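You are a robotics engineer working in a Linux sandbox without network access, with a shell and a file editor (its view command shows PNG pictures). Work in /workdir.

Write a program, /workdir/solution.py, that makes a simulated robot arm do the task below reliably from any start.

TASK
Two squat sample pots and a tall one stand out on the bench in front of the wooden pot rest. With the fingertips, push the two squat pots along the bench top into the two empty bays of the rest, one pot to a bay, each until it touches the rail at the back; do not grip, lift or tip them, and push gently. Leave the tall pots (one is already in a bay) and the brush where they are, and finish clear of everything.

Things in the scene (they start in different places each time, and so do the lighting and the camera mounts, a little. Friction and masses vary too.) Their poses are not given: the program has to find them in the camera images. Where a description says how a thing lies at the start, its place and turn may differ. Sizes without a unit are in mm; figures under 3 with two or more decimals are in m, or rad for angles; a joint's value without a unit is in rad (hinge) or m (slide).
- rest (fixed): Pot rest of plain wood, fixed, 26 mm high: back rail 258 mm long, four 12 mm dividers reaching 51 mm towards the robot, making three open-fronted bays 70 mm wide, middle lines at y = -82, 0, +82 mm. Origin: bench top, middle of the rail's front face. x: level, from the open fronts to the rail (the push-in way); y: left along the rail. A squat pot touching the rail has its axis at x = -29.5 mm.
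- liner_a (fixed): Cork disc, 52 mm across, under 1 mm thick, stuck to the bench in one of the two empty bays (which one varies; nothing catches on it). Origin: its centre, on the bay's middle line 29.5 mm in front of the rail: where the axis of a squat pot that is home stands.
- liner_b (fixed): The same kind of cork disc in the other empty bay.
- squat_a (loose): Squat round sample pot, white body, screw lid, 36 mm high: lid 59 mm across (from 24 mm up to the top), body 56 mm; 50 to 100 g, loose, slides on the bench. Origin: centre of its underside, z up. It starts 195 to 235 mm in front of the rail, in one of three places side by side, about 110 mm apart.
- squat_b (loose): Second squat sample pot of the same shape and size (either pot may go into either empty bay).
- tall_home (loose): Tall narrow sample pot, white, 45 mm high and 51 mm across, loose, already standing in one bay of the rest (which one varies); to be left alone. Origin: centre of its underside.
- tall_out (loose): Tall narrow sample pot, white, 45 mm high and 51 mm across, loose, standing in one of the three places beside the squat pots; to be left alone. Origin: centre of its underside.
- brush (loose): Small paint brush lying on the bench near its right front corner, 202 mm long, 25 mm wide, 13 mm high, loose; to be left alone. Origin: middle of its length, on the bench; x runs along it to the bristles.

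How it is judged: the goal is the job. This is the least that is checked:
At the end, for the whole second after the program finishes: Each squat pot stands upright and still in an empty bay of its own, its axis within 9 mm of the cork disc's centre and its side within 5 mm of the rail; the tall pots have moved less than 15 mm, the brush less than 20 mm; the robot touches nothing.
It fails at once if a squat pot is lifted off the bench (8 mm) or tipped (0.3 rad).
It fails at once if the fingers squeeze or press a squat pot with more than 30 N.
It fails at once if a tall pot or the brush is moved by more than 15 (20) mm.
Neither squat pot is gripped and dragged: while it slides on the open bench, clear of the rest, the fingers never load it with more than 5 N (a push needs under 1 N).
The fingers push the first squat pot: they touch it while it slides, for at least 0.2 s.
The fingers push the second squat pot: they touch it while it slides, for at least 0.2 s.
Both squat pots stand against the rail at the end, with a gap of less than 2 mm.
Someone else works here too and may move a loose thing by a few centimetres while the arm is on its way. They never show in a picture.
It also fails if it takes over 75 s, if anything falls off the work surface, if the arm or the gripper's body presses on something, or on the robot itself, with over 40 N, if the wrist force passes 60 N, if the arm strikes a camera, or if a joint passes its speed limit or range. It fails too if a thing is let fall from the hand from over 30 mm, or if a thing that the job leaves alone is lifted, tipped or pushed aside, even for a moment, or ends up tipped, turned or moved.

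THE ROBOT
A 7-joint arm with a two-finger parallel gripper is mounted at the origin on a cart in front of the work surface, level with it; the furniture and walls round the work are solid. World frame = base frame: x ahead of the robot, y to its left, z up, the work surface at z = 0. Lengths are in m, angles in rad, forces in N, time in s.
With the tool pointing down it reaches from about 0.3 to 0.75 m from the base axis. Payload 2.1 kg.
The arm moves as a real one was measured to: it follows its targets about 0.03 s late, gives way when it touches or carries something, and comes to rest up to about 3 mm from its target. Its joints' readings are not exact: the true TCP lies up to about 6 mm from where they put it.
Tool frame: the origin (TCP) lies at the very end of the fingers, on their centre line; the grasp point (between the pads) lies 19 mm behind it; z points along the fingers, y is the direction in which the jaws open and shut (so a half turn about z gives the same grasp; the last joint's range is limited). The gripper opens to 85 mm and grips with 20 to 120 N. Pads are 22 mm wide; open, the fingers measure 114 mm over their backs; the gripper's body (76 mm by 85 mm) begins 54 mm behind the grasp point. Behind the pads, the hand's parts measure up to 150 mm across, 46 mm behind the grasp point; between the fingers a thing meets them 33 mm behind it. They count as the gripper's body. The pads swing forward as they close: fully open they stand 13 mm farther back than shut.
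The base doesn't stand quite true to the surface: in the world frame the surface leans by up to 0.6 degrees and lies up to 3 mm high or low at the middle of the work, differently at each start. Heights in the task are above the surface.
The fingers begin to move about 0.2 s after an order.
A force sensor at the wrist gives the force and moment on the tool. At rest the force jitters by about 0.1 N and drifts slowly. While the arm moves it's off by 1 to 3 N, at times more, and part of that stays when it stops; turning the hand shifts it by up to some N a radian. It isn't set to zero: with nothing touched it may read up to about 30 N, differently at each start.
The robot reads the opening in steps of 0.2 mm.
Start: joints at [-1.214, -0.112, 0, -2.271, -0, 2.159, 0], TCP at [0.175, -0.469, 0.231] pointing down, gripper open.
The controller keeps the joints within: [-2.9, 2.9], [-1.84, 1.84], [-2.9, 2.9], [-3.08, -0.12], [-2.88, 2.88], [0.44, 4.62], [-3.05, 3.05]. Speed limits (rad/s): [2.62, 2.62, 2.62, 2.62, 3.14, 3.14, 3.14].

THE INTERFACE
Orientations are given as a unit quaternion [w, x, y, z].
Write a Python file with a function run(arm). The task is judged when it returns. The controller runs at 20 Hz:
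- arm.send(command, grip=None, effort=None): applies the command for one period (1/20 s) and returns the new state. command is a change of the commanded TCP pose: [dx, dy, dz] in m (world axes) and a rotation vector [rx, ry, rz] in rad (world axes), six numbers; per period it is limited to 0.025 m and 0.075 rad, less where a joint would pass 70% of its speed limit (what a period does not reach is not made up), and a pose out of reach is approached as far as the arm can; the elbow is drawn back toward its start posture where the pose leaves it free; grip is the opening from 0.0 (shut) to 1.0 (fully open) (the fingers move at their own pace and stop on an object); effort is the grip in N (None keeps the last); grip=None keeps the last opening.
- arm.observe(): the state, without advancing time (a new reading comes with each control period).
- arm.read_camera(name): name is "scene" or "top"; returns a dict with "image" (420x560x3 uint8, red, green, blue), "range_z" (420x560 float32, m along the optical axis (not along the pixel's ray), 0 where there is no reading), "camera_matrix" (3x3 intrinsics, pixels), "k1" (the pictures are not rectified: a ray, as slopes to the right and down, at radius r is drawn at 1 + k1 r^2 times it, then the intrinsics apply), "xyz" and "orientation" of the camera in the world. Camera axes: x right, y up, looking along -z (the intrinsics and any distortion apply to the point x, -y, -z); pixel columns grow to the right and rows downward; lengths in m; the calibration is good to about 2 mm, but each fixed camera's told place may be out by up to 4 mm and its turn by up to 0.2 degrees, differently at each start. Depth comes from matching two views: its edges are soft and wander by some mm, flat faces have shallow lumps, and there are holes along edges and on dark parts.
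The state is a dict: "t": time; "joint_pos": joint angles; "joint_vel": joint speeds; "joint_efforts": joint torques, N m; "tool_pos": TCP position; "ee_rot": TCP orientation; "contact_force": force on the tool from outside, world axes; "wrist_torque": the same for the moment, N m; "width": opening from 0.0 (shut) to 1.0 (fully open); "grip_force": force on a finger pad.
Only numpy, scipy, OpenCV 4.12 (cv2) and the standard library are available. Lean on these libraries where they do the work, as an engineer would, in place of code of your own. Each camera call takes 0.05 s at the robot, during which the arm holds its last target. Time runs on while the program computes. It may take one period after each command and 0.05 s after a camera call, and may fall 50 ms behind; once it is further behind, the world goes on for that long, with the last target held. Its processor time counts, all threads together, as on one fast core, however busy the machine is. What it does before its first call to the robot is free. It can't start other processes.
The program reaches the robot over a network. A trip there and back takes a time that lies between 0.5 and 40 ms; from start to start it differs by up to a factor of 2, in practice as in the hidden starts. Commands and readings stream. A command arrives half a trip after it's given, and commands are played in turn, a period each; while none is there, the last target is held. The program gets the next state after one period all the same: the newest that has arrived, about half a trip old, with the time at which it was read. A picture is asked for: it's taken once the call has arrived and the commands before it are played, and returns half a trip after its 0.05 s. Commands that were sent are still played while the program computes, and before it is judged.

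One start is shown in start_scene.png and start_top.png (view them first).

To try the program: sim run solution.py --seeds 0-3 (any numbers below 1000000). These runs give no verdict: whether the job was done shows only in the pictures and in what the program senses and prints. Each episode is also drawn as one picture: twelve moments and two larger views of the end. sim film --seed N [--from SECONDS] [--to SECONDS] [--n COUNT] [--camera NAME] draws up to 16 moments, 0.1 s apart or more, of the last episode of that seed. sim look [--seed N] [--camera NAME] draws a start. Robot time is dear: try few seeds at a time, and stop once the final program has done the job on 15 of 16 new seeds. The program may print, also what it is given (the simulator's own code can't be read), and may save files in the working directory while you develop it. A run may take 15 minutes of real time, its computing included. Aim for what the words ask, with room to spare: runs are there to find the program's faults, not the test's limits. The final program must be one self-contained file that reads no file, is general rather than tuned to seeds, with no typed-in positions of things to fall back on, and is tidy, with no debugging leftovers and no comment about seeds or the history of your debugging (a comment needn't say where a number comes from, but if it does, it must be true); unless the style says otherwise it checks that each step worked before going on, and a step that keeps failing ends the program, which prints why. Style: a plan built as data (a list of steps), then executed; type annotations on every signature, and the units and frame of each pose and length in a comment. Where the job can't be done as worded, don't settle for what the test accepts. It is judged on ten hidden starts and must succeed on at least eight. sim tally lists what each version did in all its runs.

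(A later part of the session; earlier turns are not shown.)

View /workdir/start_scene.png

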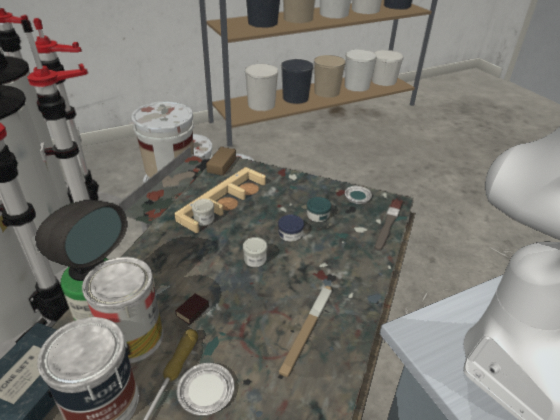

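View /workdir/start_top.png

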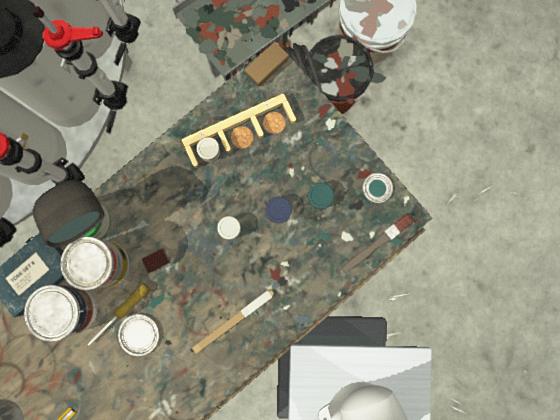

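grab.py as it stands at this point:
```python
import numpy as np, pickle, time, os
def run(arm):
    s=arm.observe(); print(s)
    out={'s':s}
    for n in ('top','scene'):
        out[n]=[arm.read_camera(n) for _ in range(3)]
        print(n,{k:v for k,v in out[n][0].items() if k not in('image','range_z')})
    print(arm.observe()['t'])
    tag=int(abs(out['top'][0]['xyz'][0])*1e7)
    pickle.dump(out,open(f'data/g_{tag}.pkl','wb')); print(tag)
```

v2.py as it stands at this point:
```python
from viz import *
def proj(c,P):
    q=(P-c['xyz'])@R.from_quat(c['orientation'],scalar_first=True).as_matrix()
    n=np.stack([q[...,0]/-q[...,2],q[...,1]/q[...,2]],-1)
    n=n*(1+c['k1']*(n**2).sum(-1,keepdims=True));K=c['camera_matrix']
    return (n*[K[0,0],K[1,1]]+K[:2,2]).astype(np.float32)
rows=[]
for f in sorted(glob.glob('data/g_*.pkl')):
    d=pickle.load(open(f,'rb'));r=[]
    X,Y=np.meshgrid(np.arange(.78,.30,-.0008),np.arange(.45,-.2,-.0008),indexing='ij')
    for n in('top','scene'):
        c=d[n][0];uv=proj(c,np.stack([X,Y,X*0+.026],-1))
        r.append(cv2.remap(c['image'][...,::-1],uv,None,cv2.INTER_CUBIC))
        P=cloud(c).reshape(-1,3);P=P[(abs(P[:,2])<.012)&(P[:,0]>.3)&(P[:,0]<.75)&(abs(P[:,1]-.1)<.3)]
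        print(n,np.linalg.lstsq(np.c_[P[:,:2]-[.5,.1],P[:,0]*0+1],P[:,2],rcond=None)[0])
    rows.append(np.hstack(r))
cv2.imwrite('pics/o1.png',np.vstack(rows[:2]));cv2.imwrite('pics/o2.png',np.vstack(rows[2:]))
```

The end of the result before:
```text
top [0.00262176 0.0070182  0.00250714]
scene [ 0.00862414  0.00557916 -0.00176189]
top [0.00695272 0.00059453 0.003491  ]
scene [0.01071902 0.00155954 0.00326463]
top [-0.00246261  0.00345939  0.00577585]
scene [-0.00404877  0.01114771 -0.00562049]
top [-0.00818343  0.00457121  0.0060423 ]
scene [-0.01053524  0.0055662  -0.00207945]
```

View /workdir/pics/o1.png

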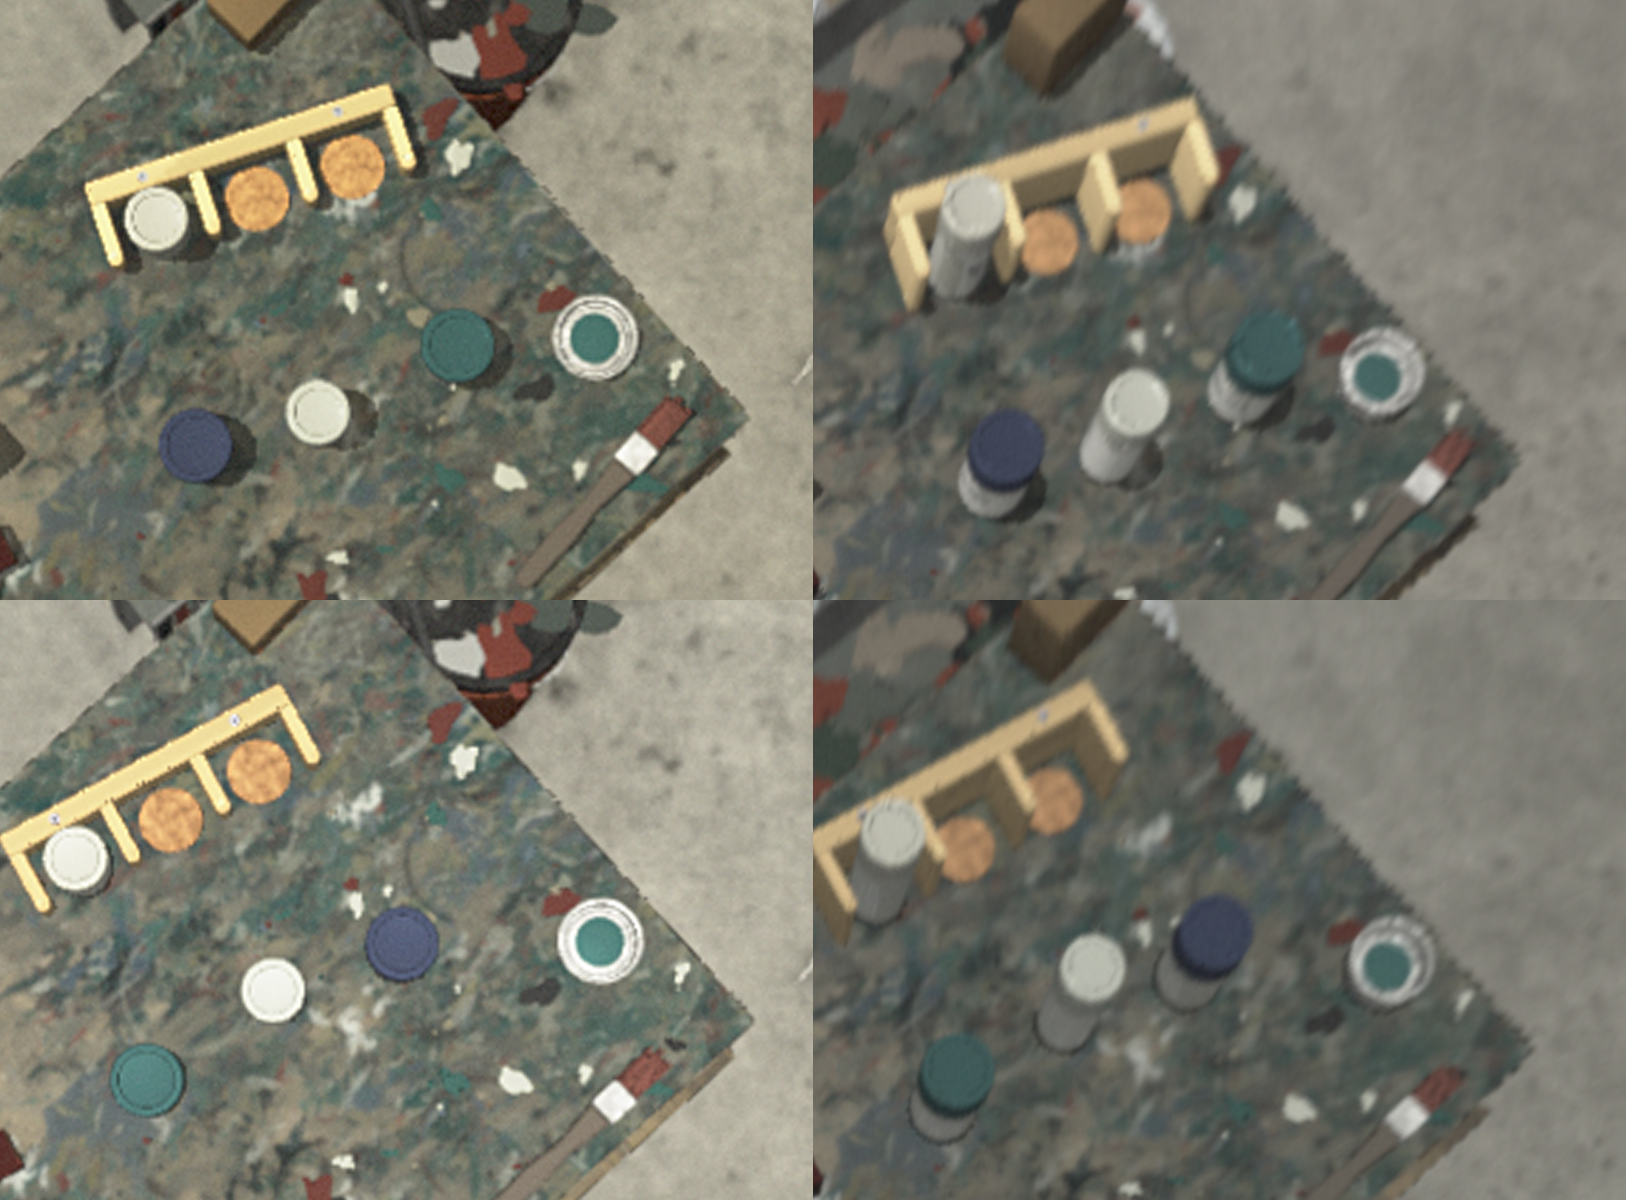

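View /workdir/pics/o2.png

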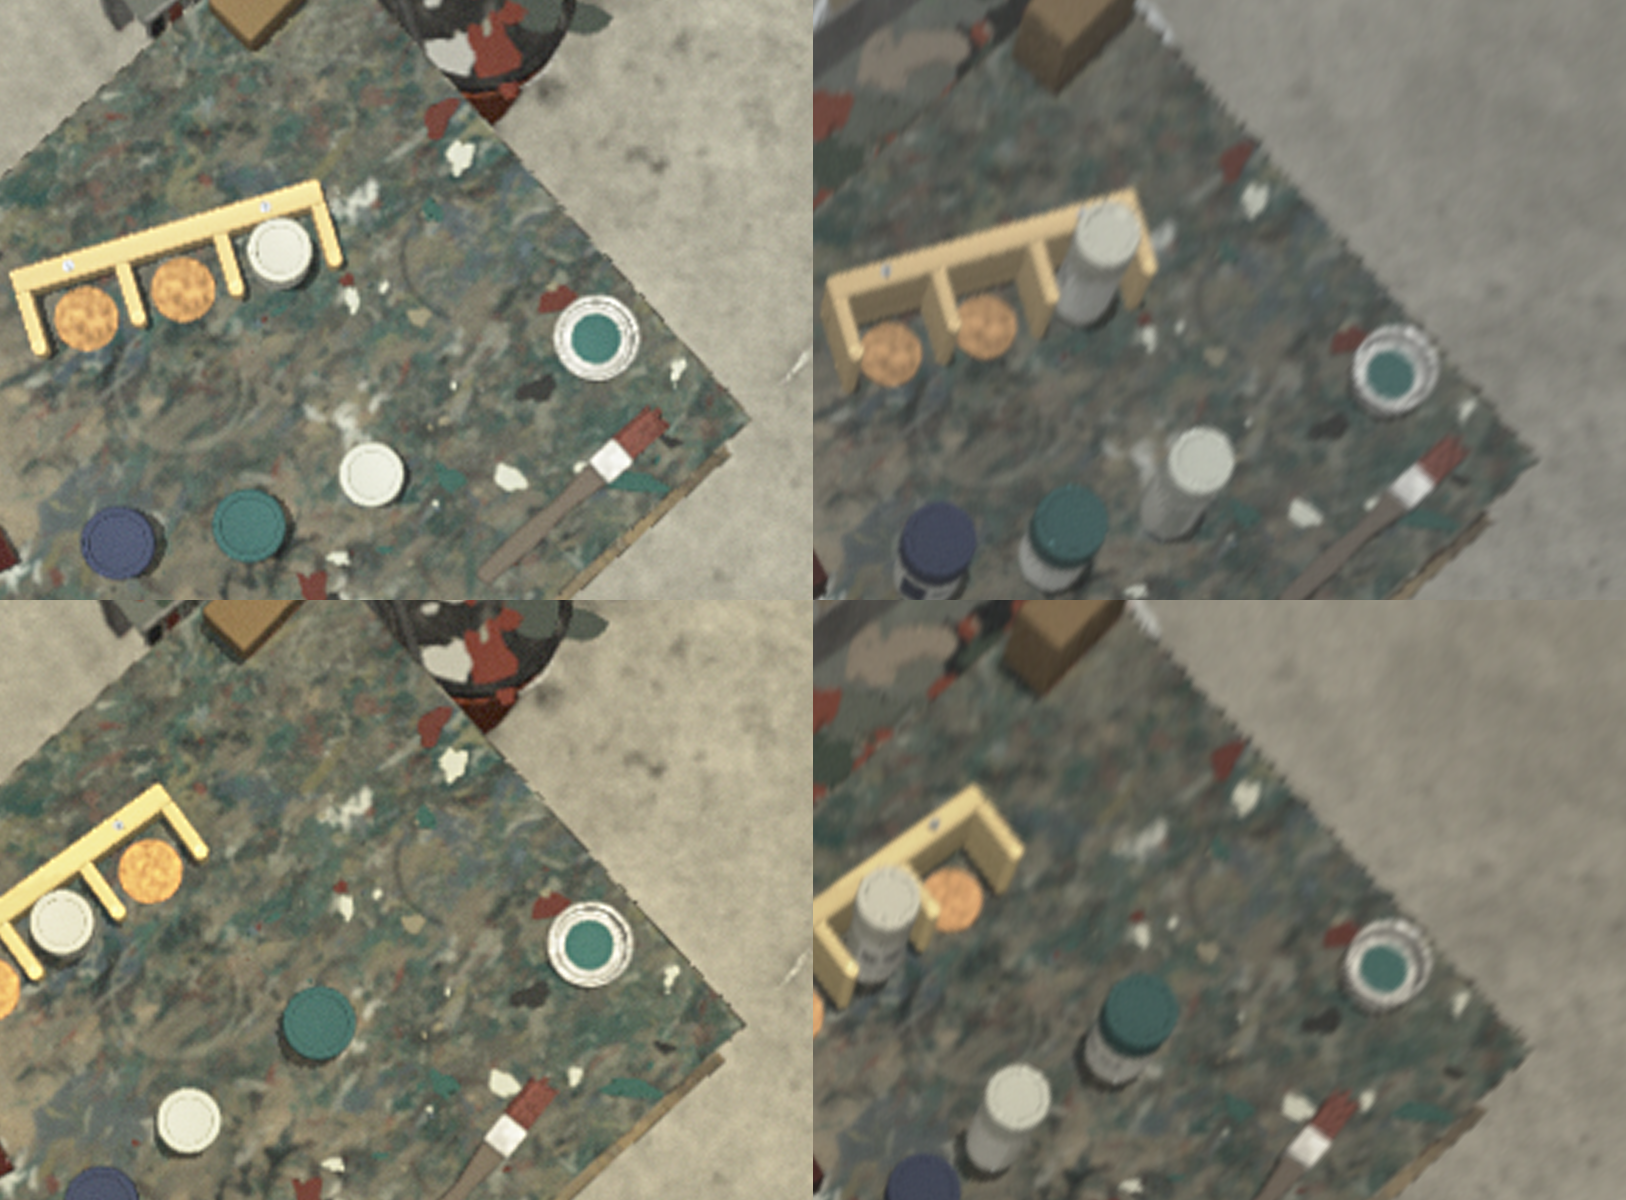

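```bash
cd /workdir; cat > solution.py <<'E'
"""Push the two squat pots into the empty bays of the pot rest.

The fingers, part open, form a notch that steers a round pot without being able
to grip it. The top camera maps the bench while the arm is parked; the scene
camera watches the pot while the hand hides it from above.

Lengths are in m, angles in rad, forces in N, times in s. Frames:
  world  the robot's base frame; things are where the top camera puts them in it
  rest   origin in the middle of the rail's front face, x into the bays, y left
A hand pose is [x, y, z, yaw] of the TCP (world), fingers down, pushing along yaw.
"""
from __future__ import annotations

from collections import Counter
from dataclasses import dataclass, field
from itertools import product
from typing import Any, Callable

import cv2
import numpy as np
from scipy import ndimage
from scipy.interpolate import BPoly
from scipy.spatial.transform import Rotation

Array = np.ndarray


@dataclass(frozen=True)
class Disc:
    """An upright cylinder's size."""
    radius: float  # m
    bottom: float  # m above the bench
    top: float     # m above the bench


SQUAT_LID = Disc(0.0295, 0.024, 0.036)
TALL_POT = Disc(0.0255, 0.0, 0.045)
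CORK = Disc(0.026, 0.0, 0.0)

# The rest: m, rest frame.
BAY_YS = (-0.082, 0.0, 0.082)
DIVIDER_YS = (-0.123, -0.041, 0.041, 0.123)
DIVIDER_LENGTH, DIVIDER_WIDTH = 0.051, 0.012
RAIL_LENGTH, RAIL_WIDTH, REST_HEIGHT = 0.258, 0.016, 0.026
HOME_X = -SQUAT_LID.radius  # axis of a pot that touches the rail
MOUTH_X = -0.068            # a pot's axis must be on the bay's middle line from here on
GATE_X = -0.100             # here the pot is measured before it is pushed in

# The hand: m, along (ahead) and across the push direction, from the TCP.
FULL_OPENING, NOTCH_OPENING = 0.085, 0.034
PAD_AHEAD = 0.011
FINGER_ACROSS = NOTCH_OPENING / 2 + 0.0145
BODY_RADIUS = 0.075
POT_AHEAD = PAD_AHEAD + float(np.sqrt(SQUAT_LID.radius ** 2 - (NOTCH_OPENING / 2) ** 2))
STANDOFF = 0.018  # gap to the pot while the fingers go down or up

# Hand poses: m and rad, world frame.
PUSH_Z, HOVER_Z = 0.015, 0.085
PARK = np.array([0.42, -0.20, 0.16, 0.0])  # the arm hides none of the work from here

# Speeds: m/s, and rad/s for turns.
TRAVEL_SPEED, LOWER_SPEED, PUSH_SPEED, ENTRY_SPEED, CREEP_SPEED = 0.35, 0.07, 0.05, 0.03, 0.008
TRAVEL_TURN, PUSH_TURN = 1.1, 0.6

# Changes of the wrist force: N.
BUMP_FORCE, RAIL_FORCE = 8.0, 4.0

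PERIOD = 0.05      # s
TIME_LIMIT = 70.0  # s; leaves time to get clear
MAX_TRIES = 4

# Map of the arm's reach on the bench: m, world frame; rows run along x, columns along y.
MAP_CELL = 0.002
MAP_CORNER = np.array([0.14, -0.24])
MAP_XY = MAP_CORNER + MAP_CELL * np.moveaxis(np.mgrid[:360, :480], 0, -1)


class StepFailed(Exception):
    """A step's check did not pass; the message says why."""


def require(condition: bool, why: str) -> None:
    if not condition:
        raise StepFailed(why)


def unit(yaw: float | Array) -> Array:
    """Level unit vector(s) at the angle yaw (rad)."""
    return np.stack([np.cos(yaw), np.sin(yaw)], axis=-1)


def patch(reach: float, cell: float) -> Array:
    """Square grid of xy offsets (m) out to +-reach (m), cell (m) apart."""
    n = round(reach / cell)
    return cell * np.moveaxis(np.mgrid[-n:n + 1, -n:n + 1], 0, -1)


def on_map(layer: Array, xy: Array) -> Array:
    """Values of a map layer at xy (m, world)."""
    cells = np.moveaxis((xy - MAP_CORNER) / MAP_CELL, -1, 0)
    return ndimage.map_coordinates(layer, cells, order=1, mode="nearest")


@dataclass(frozen=True)
class Rest:
    origin: Array  # xy, m, world
    yaw: float     # rad, world

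    def to_world(self, xy: Array) -> Array:
        """m, rest frame -> m, world."""
        return self.origin + np.asarray(xy) @ unit(self.yaw + np.array([0, np.pi / 2]))

    def from_world(self, xy: Array) -> Array:
        """m, world -> m, rest frame."""
        return (xy - self.origin) @ unit(self.yaw + np.array([0, np.pi / 2])).T

    def home(self, bay_y: float) -> Array:
        """Centre (m, world) of the cork disc in the bay at bay_y (m, rest frame)."""
        return self.to_world([HOME_X, bay_y])


# ---------------------------------------------------------------- seeing

class View:
    """One picture, addressed by place on the bench (xy: m, world; z: m above the bench)."""

    def __init__(self, shot: dict[str, Any], bench: Array | None = None) -> None:
        self.eye = np.asarray(shot["xyz"])  # m, world
        self.axes = Rotation.from_quat(shot["orientation"], scalar_first=True).as_matrix() * [1, -1, -1]
        self.matrix, self.k1 = np.asarray(shot["camera_matrix"]), shot["k1"]
        self.image, self.range_z = shot["image"].astype(np.float32), shot["range_z"]
        # The bench as this camera sees it: world z (m) = bench . [x, y, 1].
        self.bench = self._fit_bench() if bench is None else bench

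    def _fit_bench(self) -> Array:
        rows, cols = np.nonzero(self.range_z[::4, ::4])
        pixels = 4.0 * np.c_[cols, rows]
        rays = cv2.undistortPoints(pixels[:, None], self.matrix, np.array([self.k1, 0, 0, 0]))[:, 0]
        points = self.eye + np.c_[rays, np.ones(len(rays))] * self.range_z[4 * rows, 4 * cols, None] @ self.axes.T
        points = points[np.all((points[:, :2] > MAP_XY[40, 0]) & (points[:, :2] < MAP_XY[-1, -1]), axis=1)]
        basis, plane = np.c_[points[:, :2], np.ones(len(points))], np.zeros(3)
        for band in (0.02, 0.01, 0.006, 0.005):  # m
            near = np.abs(points[:, 2] - basis @ plane) < band
            require(near.sum() > 200, "the bench top is not in view")
            plane = np.linalg.lstsq(basis[near], points[near, 2], rcond=None)[0]
        return plane

    def _project(self, xy: Array, z: float) -> tuple[Array, Array]:
        """Pixels of a grid of places, and their range (m) along the optical axis."""
        world_z = xy @ self.bench[:2] + self.bench[2] + z
        local = (np.dstack([xy, world_z]) - self.eye) @ self.axes
        slopes = local[..., :2] / local[..., 2:]
        slopes *= 1 + self.k1 * np.sum(slopes ** 2, axis=-1, keepdims=True)
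        return (slopes @ self.matrix[:2, :2].T + self.matrix[:2, 2]).astype(np.float32), local[..., 2]

    def colours(self, xy: Array, z: float) -> Array:
        """RGB seen towards a grid of places."""
        return cv2.remap(self.image, self._project(xy, z)[0], None, cv2.INTER_LINEAR)

    def tints(self, xy: Array, z: float) -> Array:
        """Log colour ratios, which shading hardly changes, and a little of the brightness."""
        red, green, blue = np.moveaxis(np.log(self.colours(xy, z) + 8), -1, 0)
        return np.dstack([red - green, blue - green, 0.15 * green])

    def heights(self, xy: Array, z: float) -> Array:
        """Height (m above the bench) of what is seen towards a grid of places; NaN in holes."""
        pixels, expected = self._project(xy, z)
        seen = cv2.remap(self.range_z, pixels, None, cv2.INTER_NEAREST)
        eye_height = self.eye[2] - self.bench @ [*self.eye[:2], 1]
        return np.where(seen > 0, z + (eye_height - z) * (1 - seen / expected), np.nan)

    def height_map(self) -> Array:
        """Smoothed heights (m above the bench) over MAP_XY, holes filled from their rims."""
        raw = self.heights(MAP_XY, REST_HEIGHT)
        nearest = ndimage.distance_transform_edt(np.isnan(raw), return_distances=False, return_indices=True)
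        return ndimage.gaussian_filter(np.clip(raw[tuple(nearest)], -0.01, 0.3), 1.0)

    def tint_of(self, xy: Array, disc: Disc) -> Array:
        """Tint of the middle of a disc at xy (m, world)."""
        return np.median(self.tints(xy + patch(0.010, 0.002), disc.top), axis=(0, 1))

    def find_disc(self, near: Array, reach: float, disc: Disc, tint: Array) -> tuple[Array, float]:
        """Centre (m, world) of a disc within reach (m) of near, and how well its outline shows (0..1)."""
        cell, edge = 0.001, 0.0025  # m
        around = patch(disc.radius + 0.028, cell)
        # In the plane of the top face, the side wall sweeps the outline towards the camera.
        sweep = (self.eye[:2] - near) * (disc.top - disc.bottom) / (self.eye[2] - disc.bottom)
        along = np.clip(around @ sweep / max(sweep @ sweep, 1e-12), 0, 1)
        inside = (disc.radius - np.linalg.norm(around - along[..., None] * sweep, axis=-1)) / edge
        ring = inside * np.exp(-inside ** 2 / 2)
        kernel = ring.clip(min=0) / ring.clip(min=0).sum() - ring.clip(max=0) / ring.clip(max=0).sum()
        offsets = patch(around.max() + reach, cell)
        unlike = np.linalg.norm(self.tints(near + offsets, disc.top) - tint, axis=-1)
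        likeness = np.exp(-0.5 * (unlike / (0.4 * max(np.linalg.norm(tint[:2]), 0.25))) ** 2)
        score = cv2.matchTemplate(likeness.astype(np.float32), kernel.astype(np.float32), cv2.TM_CCORR)
        peak = np.array(ndimage.center_of_mass(np.clip(score - 0.9 * score.max(), 0, None) + 1e-12))
        return near + cell * (peak - (np.array(score.shape) - 1) / 2), float(score.max())

    def shows_gone(self, xy: Array, disc: Disc) -> bool:
        """Whether the camera sees past where the top of a pot at xy (m, world) should be."""
        offsets = patch(disc.radius, 0.002)
        on_top = np.linalg.norm(offsets, axis=-1) < disc.radius - 0.008
        return bool(np.mean(self.heights(xy + offsets, disc.top)[on_top] < disc.top - 0.018) > 0.15)


def rest_shape(xy: Array) -> Array:
    """Which of the points xy (m, rest frame) lie on the wood."""
    x, y = xy[..., 0], xy[..., 1]
    rail = (x >= 0) & (x <= RAIL_WIDTH) & (np.abs(y) <= RAIL_LENGTH / 2)
    on_divider_line = np.abs(y[..., None] - DIVIDER_YS).min(axis=-1) <= DIVIDER_WIDTH / 2
    return rail | (on_divider_line & (x < 0) & (x >= -DIVIDER_LENGTH))


def find_rest(top: View, heights: Array) -> tuple[Rest, list[float]]:
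    """The rest, and the middle lines (m, rest frame) of its empty bays, right one first."""
    rgb = top.colours(MAP_XY, REST_HEIGHT)
    yellow = np.clip((rgb[..., :2].min(axis=-1) - rgb[..., 2]) / 50, 0, 1)
    wood = (yellow * ((heights > 0.006) & (heights < 0.05))).astype(np.float32)
    around, fits = patch(0.144, MAP_CELL), []
    for yaw in np.radians(np.arange(-60, 81, 2.5)):
        shape = rest_shape(Rest(np.zeros(2), yaw).from_world(around)).astype(np.float32)
        kernel = (shape - cv2.blur(shape, (13, 13))) / shape.sum()
        _, score, _, (col, row) = cv2.minMaxLoc(cv2.filter2D(wood, -1, kernel))
        fits.append((score, Rest(MAP_XY[row, col], yaw)))
    score, rough = max(fits, key=lambda fit: fit[0])
    require(score > 0.15, "the pot rest is not in view")

    bays = [y for y in BAY_YS if on_map(heights, rough.home(y) + patch(0.01, MAP_CELL)).mean() < 0.02]
    require(len(bays) == 2, f"{len(bays)} bays are empty, not 2")
    corks = [top.find_disc(rough.home(y), 0.012, CORK, top.tint_of(rough.home(y), CORK)) for y in bays]
    (right, left), scores = zip(*corks)
    span = left - right
    require(min(scores) > 0.3 and abs(np.linalg.norm(span) - (bays[1] - bays[0])) < 0.004,
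            "the cork discs are not where the rest's shape puts them")
    yaw = float(np.arctan2(-span[0], span[1]))
    return Rest((left + right) / 2 - Rest(np.zeros(2), yaw).home(np.mean(bays)), yaw), bays


def find_pots(top: View, heights: Array, rest: Rest) -> tuple[list[Array], list[Array]]:
    """Axes (m, world) of the squat pots, right one first, and of the tall pots."""
    local = rest.from_world(MAP_XY)
    in_front = (local[..., 0] > -0.33) & (local[..., 0] < 0) & (np.abs(local[..., 1]) < 0.21)
    core = np.linalg.norm(patch(0.016, MAP_CELL), axis=-1) <= 0.016
    labels, count = ndimage.label(ndimage.binary_erosion(heights > 0.024, core) & in_front)
    squat, tall = [], []
    for label in range(1, count + 1):
        blob = labels == label
        xy, height = MAP_XY[blob].mean(axis=0), np.median(heights[blob])
        if not 0.028 < height < 0.056:
            continue
        tint = top.tint_of(xy, SQUAT_LID)
        squat_xy, squat_score = top.find_disc(xy, 0.014, SQUAT_LID, tint)
        tall_xy, tall_score = top.find_disc(xy, 0.014, Disc(TALL_POT.radius, TALL_POT.top, TALL_POT.top), tint)
        DEBUG and print(xy.round(3), blob.sum(), height.round(4), tint.round(2), (1000*(squat_xy-xy)).round(1), round(squat_score,2), (1000*(tall_xy-xy)).round(1), round(tall_score,2))
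        if squat_score > max(tall_score, 0.2):
            squat.append(squat_xy)
        elif tall_score > 0.2:
            tall.append(tall_xy)
    require(len(squat) == 2 and len(tall) == 2, f"saw {len(squat)} squat and {len(tall)} tall pots, not 2 of each")
    return sorted(squat, key=lambda xy: rest.from_world(xy)[1]), tall
DEBUG=False
E
sim run grab.py --seeds 4-15 | grep -c ran
cat > t1.py <<'E'
import solution as S, pickle, glob, numpy as np, cv2, time
from solution import *
S.DEBUG=True
ims=[]
for f in sorted(glob.glob('data/g_*.pkl')):
    d=pickle.load(open(f,'rb'));print(f);t=time.process_time()
    top=View(d['top'][0]);sc=View(d['scene'][0]);H=top.height_map()
    v=cv2.applyColorMap(np.clip((H+.005)/.07*255,0,255).astype(np.uint8),cv2.COLORMAP_TURBO);v[(H>.007)&(H<.015)]=255
    ims.append(v[::-1,::-1])
    try:
        rest,bays=find_rest(top,H);sq,tl=find_pots(top,H,rest)
    except StepFailed as e: print('FAIL',e);continue
    print(' rest',rest.origin.round(3),np.degrees(rest.yaw).round(1),bays,[(1000*rest.from_world(p)).round(1).tolist() for p in sq+tl],round(time.process_time()-t,2))
    for p,D in [(rest.home(b),CORK) for b in bays]+[(p,SQUAT_LID) for p in sq]:
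        q,s=sc.find_disc(p,.025,D,sc.tint_of(p,D));print('    scene',(1000*(q-p)).round(1),round(s,2),sc.tint_of(p,D).round(2),top.tint_of(p,D).round(2))
cv2.imwrite('pics/h.png',np.vstack([np.hstack(ims[i:i+4]) for i in range(0,16,4)]))
E
python3 t1.py
```

View /workdir/pics/h.png

```text
12
data/g_2823844.pkl
[0.36  0.268] 79 0.0332 [-0.37 -0.05  0.73] [1.7 3.1] 0.83 [-1.2  1. ] 0.5
[0.413 0.17 ] 43 0.0326 [-0.07  0.21  0.69] [-4.   1.1] 0.83 [-5.1  1.7] 0.51
[0.452 0.08 ] 68 0.0432 [ 0.   -0.06  0.82] [-1.7 -4.9] 0.24 [ 0.1 -1. ] 0.57
[0.518 0.347] 139 0.0463 [ 0.01 -0.07  0.82] [-6.1 -4.2] 0.37 [-6.  -3.4] 0.59
 rest [0.583 0.293] 34.4 [-0.082, 0.0] [[-212.9, -2.0], [-195.4, 107.2], [-228.9, -102.4], [-30.7, 82.0]] 1.0
    scene [ 5.6 -3.5] 0.48 [ 0.21 -0.31  0.76] [ 0.19 -0.47  0.8 ]
    scene [ 5.5 -3.5] 0.56 [ 0.21 -0.31  0.76] [ 0.19 -0.47  0.8 ]
    scene [ 3.7 -2.2] 0.52 [-0.06  0.15  0.66] [-0.07  0.21  0.69]
    scene [ 3.5 -1.7] 0.53 [-0.25 -0.02  0.69] [-0.37 -0.05  0.73]
data/g_2851730.pkl
[0.34  0.286] 65 0.0349 [-0.41 -0.03  0.74] [1.1 1.2] 0.81 [-0.9 -1.5] 0.5
[0.373 0.2  ] 62 0.0439 [-0.   -0.03  0.83] [ 3.  -5.9] 0.26 [ 1.1 -3.7] 0.61
[0.414 0.084] 70 0.0348 [-0.09  0.24  0.7 ] [0.9 1.1] 0.81 [-0.6  2.5] 0.53
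[0.538 0.245] 94 0.0428 [-0.   -0.04  0.83] [-6.   3.4] 0.36 [-3.1 -0.1] 0.69
 rest [0.563 0.255] 20.2 [-0.082, 0.082] [[-198.1, -108.4], [-197.9, 107.3], [-197.8, 10.5], [-30.4, 0.1]] 0.99
    scene [-0.7 -4.5] 0.51 [ 0.23 -0.26  0.75] [ 0.18 -0.4   0.8 ]
    scene [-1.2 -4.7] 0.62 [ 0.26 -0.29  0.76] [ 0.16 -0.4   0.81]
    scene [-2.1 -2.7] 0.46 [-0.07  0.18  0.65] [-0.09  0.23  0.7 ]
    scene [-0.4 -3.4] 0.48 [-0.33 -0.01  0.68] [-0.41 -0.04  0.74]
data/g_2853282.pkl
[0.415 0.314] 91 0.0352 [-0.37 -0.03  0.72] [0. 1.] 0.77 [-1.1 -0.6] 0.46
[0.439 0.202] 34 0.0415 [-0.   -0.06  0.82] [ 3.6 -4. ] 0.23 [0.1 1.1] 0.45
[0.457 0.094] 68 0.0339 [-0.08  0.22  0.68] [0.3 4.9] 0.82 [-1.4  6.3] 0.5
[0.623 0.257] 84 0.0449 [ 0.   -0.07  0.82] [-11.5   0.4] 0.4 [-9.6 -0.1] 0.7
 rest [0.642 0.266] 17.3 [-0.082, 0.082] [[-225.9, -104.6], [-202.0, 114.4], [-212.7, 0.6], [-29.8, 0.4]] 0.97
    scene [2.3 0.4] 0.45 [ 0.23 -0.31  0.73] [ 0.24 -0.42  0.77]
    scene [1.7 0.2] 0.51 [ 0.23 -0.31  0.73] [ 0.24 -0.42  0.77]
    scene [2.8 0.8] 0.47 [-0.06  0.21  0.64] [-0.08  0.22  0.68]
    scene [2.9 0.4] 0.51 [-0.3  -0.01  0.67] [-0.37 -0.03  0.72]
data/g_2885246.pkl
[0.342 0.371] 87 0.0354 [-0.07  0.18  0.7 ] [1.6 2.3] 0.83 [0.1 0.6] 0.49
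[0.374 0.261] 105 0.0339 [-0.35 -0.06  0.75] [1.1 4.4] 0.81 [-1.8  1.8] 0.47
[0.406 0.147] 36 0.0419 [-0.01 -0.02  0.83] [-0.4 -3.7] 0.25 [ 1.5 -0.9] 0.6
[0.584 0.234] 81 0.0419 [-0.01 -0.04  0.83] [-1.1 -3.6] 0.34 [-2.2 -2.3] 0.72
 rest [0.585 0.32 ] 17.4 [0.0, 0.082] [[-216.7, 10.5], [-214.3, 123.3], [-221.6, -112.4], [-29.8, -83.4]] 0.98
    scene [ 1.2 -8.5] 0.57 [ 0.25 -0.31  0.76] [ 0.19 -0.43  0.8 ]
    scene [ 1.  -7.4] 0.63 [ 0.25 -0.31  0.76] [ 0.2  -0.43  0.8 ]
    scene [-0.1 -6.1] 0.51 [-0.32 -0.    0.7 ] [-0.35 -0.06  0.75]
    scene [ 0.1 -6.3] 0.54 [-0.08  0.22  0.66] [-0.08  0.18  0.71]
data/g_2887553.pkl
[0.396 0.286] 79 0.0381 [-0.06  0.2   0.71] [0.8 0.2] 0.82 [-0.5 -0.7] 0.54
[0.422 0.182] 53 0.0332 [-0.38 -0.07  0.75] [6.5 2.3] 0.8 [5.1 2.3] 0.51
[0.5  0.07] 14 0.0468 [-0.   -0.03  0.83] [ 3.  -0.6] 0.25 [-1.5  4.5] 0.63
[0.645 0.169] 92 0.0435 [-0.   -0.04  0.83] [-6.8  2.7] 0.38 [-3.3  4.4] 0.7
 rest [0.638 0.26 ] 22.2 [0.0, 0.082] [[-223.0, 8.9], [-214.2, 116.0], [-199.5, -118.7], [-29.9, -81.6]] 0.92
    scene [6.7 0.6] 0.48 [ 0.17 -0.35  0.8 ] [ 0.07 -0.45  0.82]
    scene [6.1 0.4] 0.45 [ 0.16 -0.35  0.8 ] [ 0.07 -0.45  0.82]
    scene [5.  0.3] 0.48 [-0.31 -0.03  0.71] [-0.38 -0.07  0.75]
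    scene [2.8 1.9] 0.5 [-0.06  0.21  0.67] [-0.06  0.2   0.71]
data/g_2921258.pkl
[0.337 0.316] 83 0.0353 [-0.06  0.17  0.7 ] [0.8 0.3] 0.86 [-0.1 -1.2] 0.51
[0.382 0.206] 58 0.0358 [-0.37 -0.09  0.74] [4.8 0.5] 0.85 [3.3 0.4] 0.51
[0.453 0.11 ] 89 0.0418 [-0.01 -0.07  0.83] [-2.2 -3.7] 0.28 [-4.5  3.6] 0.57
[0.513 0.388] 61 0.044 [-0.01 -0.08  0.83] [-9.   0.4] 0.36 [-5. -1.] 0.68
 rest [0.578 0.334] 32.9 [-0.082, 0.0] [[-229.2, -2.9], [-211.2, 116.0], [-228.4, -114.4], [-29.7, 82.5]] 0.93
    scene [ 4.4 -0.5] 0.46 [ 0.23 -0.35  0.77] [ 0.17 -0.51  0.8 ]
    scene [4.1 0.2] 0.5 [ 0.23 -0.35  0.77] [ 0.17 -0.51  0.8 ]
    scene [0.4 3.2] 0.47 [-0.25 -0.05  0.7 ] [-0.37 -0.09  0.74]
    scene [3.3 1.4] 0.54 [-0.03  0.16  0.67] [-0.06  0.17  0.7 ]
data/g_2939750.pkl
[0.329 0.297] 28 0.0289 [-0.08  0.22  0.68] [ 0.  -1.2] 0.83 [-0.4 -2.3] 0.55
[0.381 0.213] 93 0.0348 [-0.39 -0.05  0.72] [2.2 3.4] 0.82 [0.4 4.2] 0.48
[0.452 0.117] 50 0.039 [-0.   -0.06  0.82] [3.4 6.8] 0.29 [-0.2  2.4] 0.59
[0.588 0.232] 96 0.048 [ 0.   -0.07  0.82] [-9.5 -1.1] 0.36 [-8.1 -0.9] 0.72
 rest [0.561 0.316] 32.6 [0.0, 0.082] [[-203.4, 11.7], [-206.4, 107.8], [-198.2, -107.0], [-29.5, -82.2]] 0.99
    scene [-7.9  0.1] 0.5 [ 0.21 -0.32  0.78] [ 0.2  -0.46  0.79]
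    scene [-8.   0.3] 0.57 [ 0.21 -0.32  0.78] [ 0.2  -0.46  0.79]
    scene [-11.1   3. ] 0.47 [-0.32 -0.    0.7 ] [-0.39 -0.05  0.72]
    scene [-10.6   3. ] 0.52 [-0.07  0.23  0.66] [-0.08  0.22  0.68]
data/g_2950512.pkl
[0.423 0.291] 59 0.035 [-0.08  0.2   0.67] [0.3 2.1] 0.83 [-0.8  1.3] 0.51
[0.449 0.193] 75 0.0442 [-0.   -0.09  0.82] [2.8 5.5] 0.22 [-1.2  3.1] 0.49
[0.501 0.082] 53 0.0331 [-0.37 -0.05  0.71] [1.8 2.8] 0.78 [-0.4  2.1] 0.47
[0.609 0.328] 171 0.0464 [ 0.01 -0.1   0.82] [-11.3  -5.8] 0.39 [-9.7 -4.4] 0.75
 rest [0.654 0.255] 18.8 [-0.082, 0.0] [[-198.2, -112.4], [-207.1, 110.4], [-214.2, 10.5], [-29.9, 82.0]] 1.0
    scene [-5.8  3.6] 0.5 [ 0.24 -0.32  0.75] [ 0.26 -0.46  0.78]
    scene [-6.3  3.7] 0.52 [ 0.24 -0.32  0.75] [ 0.26 -0.46  0.78]
    scene [-4.1  3.8] 0.49 [-0.31 -0.01  0.69] [-0.37 -0.05  0.71]
    scene [-6.6  4.7] 0.52 [-0.07  0.21  0.65] [-0.08  0.2   0.67]
data/g_2994684.pkl
[0.398 0.334] 97 0.0342 [-0.39 -0.03  0.74] [-1.9 -1.7] 0.79 [-2.4 -3.3] 0.48
[0.466 0.235] 58 0.044 [-0.   -0.03  0.83] [0.1 1.7] 0.24 [-0.2 -3.6] 0.53
[0.504 0.132] 57 0.0343 [-0.08  0.23  0.7 ] [ 0.1 -2.5] 0.78 [-2.2 -1.8] 0.54
[0.574 0.395] 41 0.0435 [ 0.   -0.05  0.83] [-7.7 -5.6] 0.35 [-4.9 -7.9] 0.69
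 rest [0.635 0.33 ] 28.7 [-0.082, 0.0] [[-211.4, -112.5], [-208.7, 117.4], [-195.9, -4.4], [-30.7, 81.9]] 0.93
    scene [-2.1  5.5] 0.53 [ 0.24 -0.29  0.74] [ 0.25 -0.38  0.78]
    scene [-2.2  5.3] 0.52 [ 0.24 -0.28  0.74] [ 0.25 -0.38  0.78]
    scene [-5.2  8.1] 0.44 [-0.08  0.21  0.65] [-0.08  0.23  0.7 ]
    scene [-2.1  6.2] 0.48 [-0.31 -0.01  0.69] [-0.39 -0.03  0.74]
data/g_3068918.pkl
[0.35  0.295] 58 0.0315 [-0.36 -0.03  0.73] [-0.7 -3.1] 0.82 [-2.3 -4.3] 0.49
[0.401 0.175] 72 0.0454 [-0.01 -0.03  0.82] [ 3.7 -4. ] 0.28 [-2.  -1.8] 0.51
[0.461 0.073] 83 0.0365 [-0.08  0.21  0.69] [1.7 1.4] 0.81 [0.1 2.8] 0.49
[0.554 0.337] 109 0.0472 [-0.01 -0.04  0.82] [-7.8 -4.6] 0.38 [-8.9 -0.1] 0.67
 rest [0.606 0.275] 24.5 [-0.082, 0.0] [[-213.8, -122.6], [-226.8, 121.7], [-230.6, -7.2], [-29.8, 82.1]] 1.0
    scene [-1.4  3.8] 0.5 [ 0.21 -0.33  0.76] [ 0.22 -0.45  0.77]
    scene [-1.1  3.2] 0.53 [ 0.21 -0.33  0.76] [ 0.22 -0.44  0.78]
    scene [-2.7  6.1] 0.46 [-0.07  0.19  0.67] [-0.08  0.21  0.69]
    scene [1.1 3.3] 0.51 [-0.28  0.    0.7 ] [-0.36 -0.03  0.73]
data/g_3085067.pkl
[0.358 0.276] 83 0.0344 [-0.4  -0.03  0.74] [-1.2 -3.9] 0.83 [-3.2 -5.4] 0.5
[0.405 0.145] 64 0.0436 [-0.   -0.03  0.83] [2.9 4.2] 0.25 [0.7 0.2] 0.6
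[0.437 0.06 ] 91 0.0348 [-0.09  0.23  0.7 ] [-2.7 -1.4] 0.81 [-4.1  0.1] 0.53
[0.542 0.3  ] 81 0.0438 [ 0.   -0.04  0.83] [-2.2 -6.6] 0.38 [-1.6 -2. ] 0.67
 rest [0.599 0.232] 21.2 [-0.082, 0.0] [[-216.4, -102.2], [-210.6, 124.7], [-211.5, -11.5], [-30.6, 82.4]] 1.05
    scene [-5.4 -0.8] 0.5 [ 0.22 -0.3   0.77] [ 0.19 -0.42  0.79]
    scene [-5.3 -0.6] 0.54 [ 0.22 -0.3   0.77] [ 0.19 -0.42  0.79]
    scene [-7.2  2.2] 0.46 [-0.07  0.17  0.67] [-0.09  0.23  0.7 ]
    scene [-6.7  2.4] 0.47 [-0.29 -0.02  0.7 ] [-0.4  -0.03  0.74]
data/g_3102587.pkl
[0.349 0.364] 67 0.0365 [-0.32 -0.05  0.74] [ 0.9 -0.2] 0.83 [-1.2 -2. ] 0.47
[0.392 0.262] 105 0.0338 [-0.06  0.17  0.7 ] [ 1.3 -0.7] 0.87 [ 0.1 -1.6] 0.5
[0.432 0.143] 51 0.0471 [ 0.   -0.06  0.83] [1.7 4.8] 0.21 [0.4 2.4] 0.49
[0.553 0.395] 74 0.0417 [ 0.01 -0.07  0.82] [-5.  -0.9] 0.37 [-1.9 -2.6] 0.58
 rest [0.607 0.325] 19.6 [-0.082, 0.0] [[-223.2, 11.5], [-229.7, 123.3], [-225.0, -110.8], [-29.7, 82.3]] 0.98
    scene [-2. -2.] 0.49 [ 0.22 -0.34  0.77] [ 0.13 -0.47  0.81]
    scene [-2.2 -1.7] 0.5 [ 0.21 -0.35  0.77] [ 0.13 -0.47  0.81]
    scene [-1.2 -0.5] 0.54 [-0.04  0.14  0.67] [-0.06  0.17  0.7 ]
    scene [-0.5 -1.1] 0.54 [-0.24 -0.04  0.7 ] [-0.33 -0.06  0.74]
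data/g_3109123.pkl
[0.347 0.354] 151 0.0366 [-0.08  0.21  0.69] [-1.1  0.2] 0.82 [-1.9 -1.5] 0.52
[0.356 0.253] 64 0.033 [-0.38 -0.04  0.73] [ 3.  -2.3] 0.86 [ 2.5 -2.6] 0.49
[0.4   0.153] 67 0.0414 [-0.   -0.06  0.82] [2.9 3.9] 0.28 [-0.8  1.2] 0.5
[0.576 0.226] 104 0.0388 [ 0.   -0.07  0.82] [-2.3  4.3] 0.45 [-1.5  0.7] 0.62
 rest [0.58  0.313] 16.7 [0.0, 0.082] [[-229.4, 3.5], [-212.6, 106.6], [-219.3, -99.8], [-30.2, -81.9]] 0.93
    scene [ 2.  -5.7] 0.56 [ 0.21 -0.28  0.75] [ 0.23 -0.41  0.78]
    scene [ 1.6 -4.4] 0.62 [ 0.21 -0.28  0.75] [ 0.23 -0.41  0.78]
    scene [-0.1 -5. ] 0.56 [-0.28 -0.01  0.69] [-0.37 -0.04  0.73]
    scene [-1.  -3.7] 0.56 [-0.07  0.18  0.66] [-0.08  0.21  0.69]
data/g_3200825.pkl
[0.416 0.338] 60 0.0471 [-0.01 -0.05  0.83] [-0.4  6.5] 0.23 [0.  1.8] 0.49
[0.466 0.238] 67 0.0332 [-0.36 -0.04  0.74] [-2.  1.] 0.79 [-2.6  1.5] 0.48
[0.467 0.119] 74 0.0352 [-0.09  0.19  0.7 ] [2.9 2.9] 0.84 [1.3 3.8] 0.51
[0.654 0.227] 147 0.0431 [-0.   -0.06  0.83] [-6.8 -4.7] 0.36 [-5.5 -2.9] 0.61
 rest [0.645 0.311] 21.9 [0.0, 0.082] [[-233.4, -109.8], [-195.6, 0.8], [-202.3, 112.0], [-30.1, -82.1]] 1.05
    scene [ 1.3 -3.1] 0.52 [ 0.22 -0.31  0.75] [ 0.19 -0.43  0.79]
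    scene [ 0.9 -2.1] 0.56 [ 0.22 -0.31  0.75] [ 0.2  -0.43  0.79]
    scene [-2.6 -0.8] 0.47 [-0.07  0.23  0.64] [-0.09  0.19  0.7 ]
    scene [ 1.9 -2.5] 0.49 [-0.31  0.    0.68] [-0.36 -0.04  0.74]
data/g_3225543.pkl
[0.403 0.278] 69 0.0339 [-0.41 -0.05  0.73] [-0.9 -2.4] 0.8 [-2.1 -4.2] 0.46
[0.436 0.179] 64 0.0421 [-0.01 -0.05  0.83] [4.1 0.1] 0.27 [-2.7  2.7] 0.56
[0.45  0.062] 97 0.036 [-0.09  0.22  0.68] [2.3 3.4] 0.8 [0.8 5. ] 0.52
[0.6   0.232] 108 0.0449 [-0.01 -0.07  0.83] [-6.9  0.2] 0.32 [-6.9 -3.6] 0.67
 rest [0.621 0.238] 18.1 [-0.082, 0.082] [[-213.9, -111.7], [-196.3, 104.3], [-196.2, 4.5], [-29.8, 0.1]] 1.06
    scene [4.7 0. ] 0.49 [ 0.23 -0.32  0.75] [ 0.25 -0.44  0.77]
    scene [ 3.6 -0.1] 0.57 [ 0.23 -0.32  0.75] [ 0.25 -0.45  0.77]
    scene [ 3.2 -0.1] 0.47 [-0.06  0.17  0.66] [-0.09  0.22  0.68]
    scene [1.4 0.5] 0.49 [-0.28 -0.03  0.7 ] [-0.41 -0.05  0.73]
data/g_3239991.pkl
[0.3   0.367] 36 0.0349 [-0.07  0.17  0.68] [-1.7  0. ] 0.81 [-1.4 -1.8] 0.55
[0.367 0.298] 50 0.043 [ 0.01 -0.1   0.82] [-2.6 -0.8] 0.23 [-3.4 -0.7] 0.55
[0.441 0.196] 98 0.0347 [-0.37 -0.08  0.73] [-0.6 -0.4] 0.8 [-2.  -0.5] 0.52
[0.527 0.402] 80 0.0473 [ 0.01 -0.11  0.82] [-9.6 -7.9] 0.43 [-8.5 -5.6] 0.62
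 rest [0.543 0.415] 36.1 [-0.082, 0.082] [[-211.4, -117.2], [-225.4, 105.7], [-214.1, 10.5], [-29.9, -0.6]] 0.92
    scene [ 5.9 -3.7] 0.52 [ 0.26 -0.36  0.77] [ 0.22 -0.51  0.79]
    scene [ 5.4 -3.8] 0.51 [ 0.26 -0.36  0.77] [ 0.22 -0.51  0.79]
    scene [ 5.4 -4.4] 0.48 [-0.3  -0.05  0.69] [-0.37 -0.08  0.73]
    scene [ 3.9 -2.9] 0.55 [-0.06  0.17  0.66] [-0.07  0.17  0.68]
```

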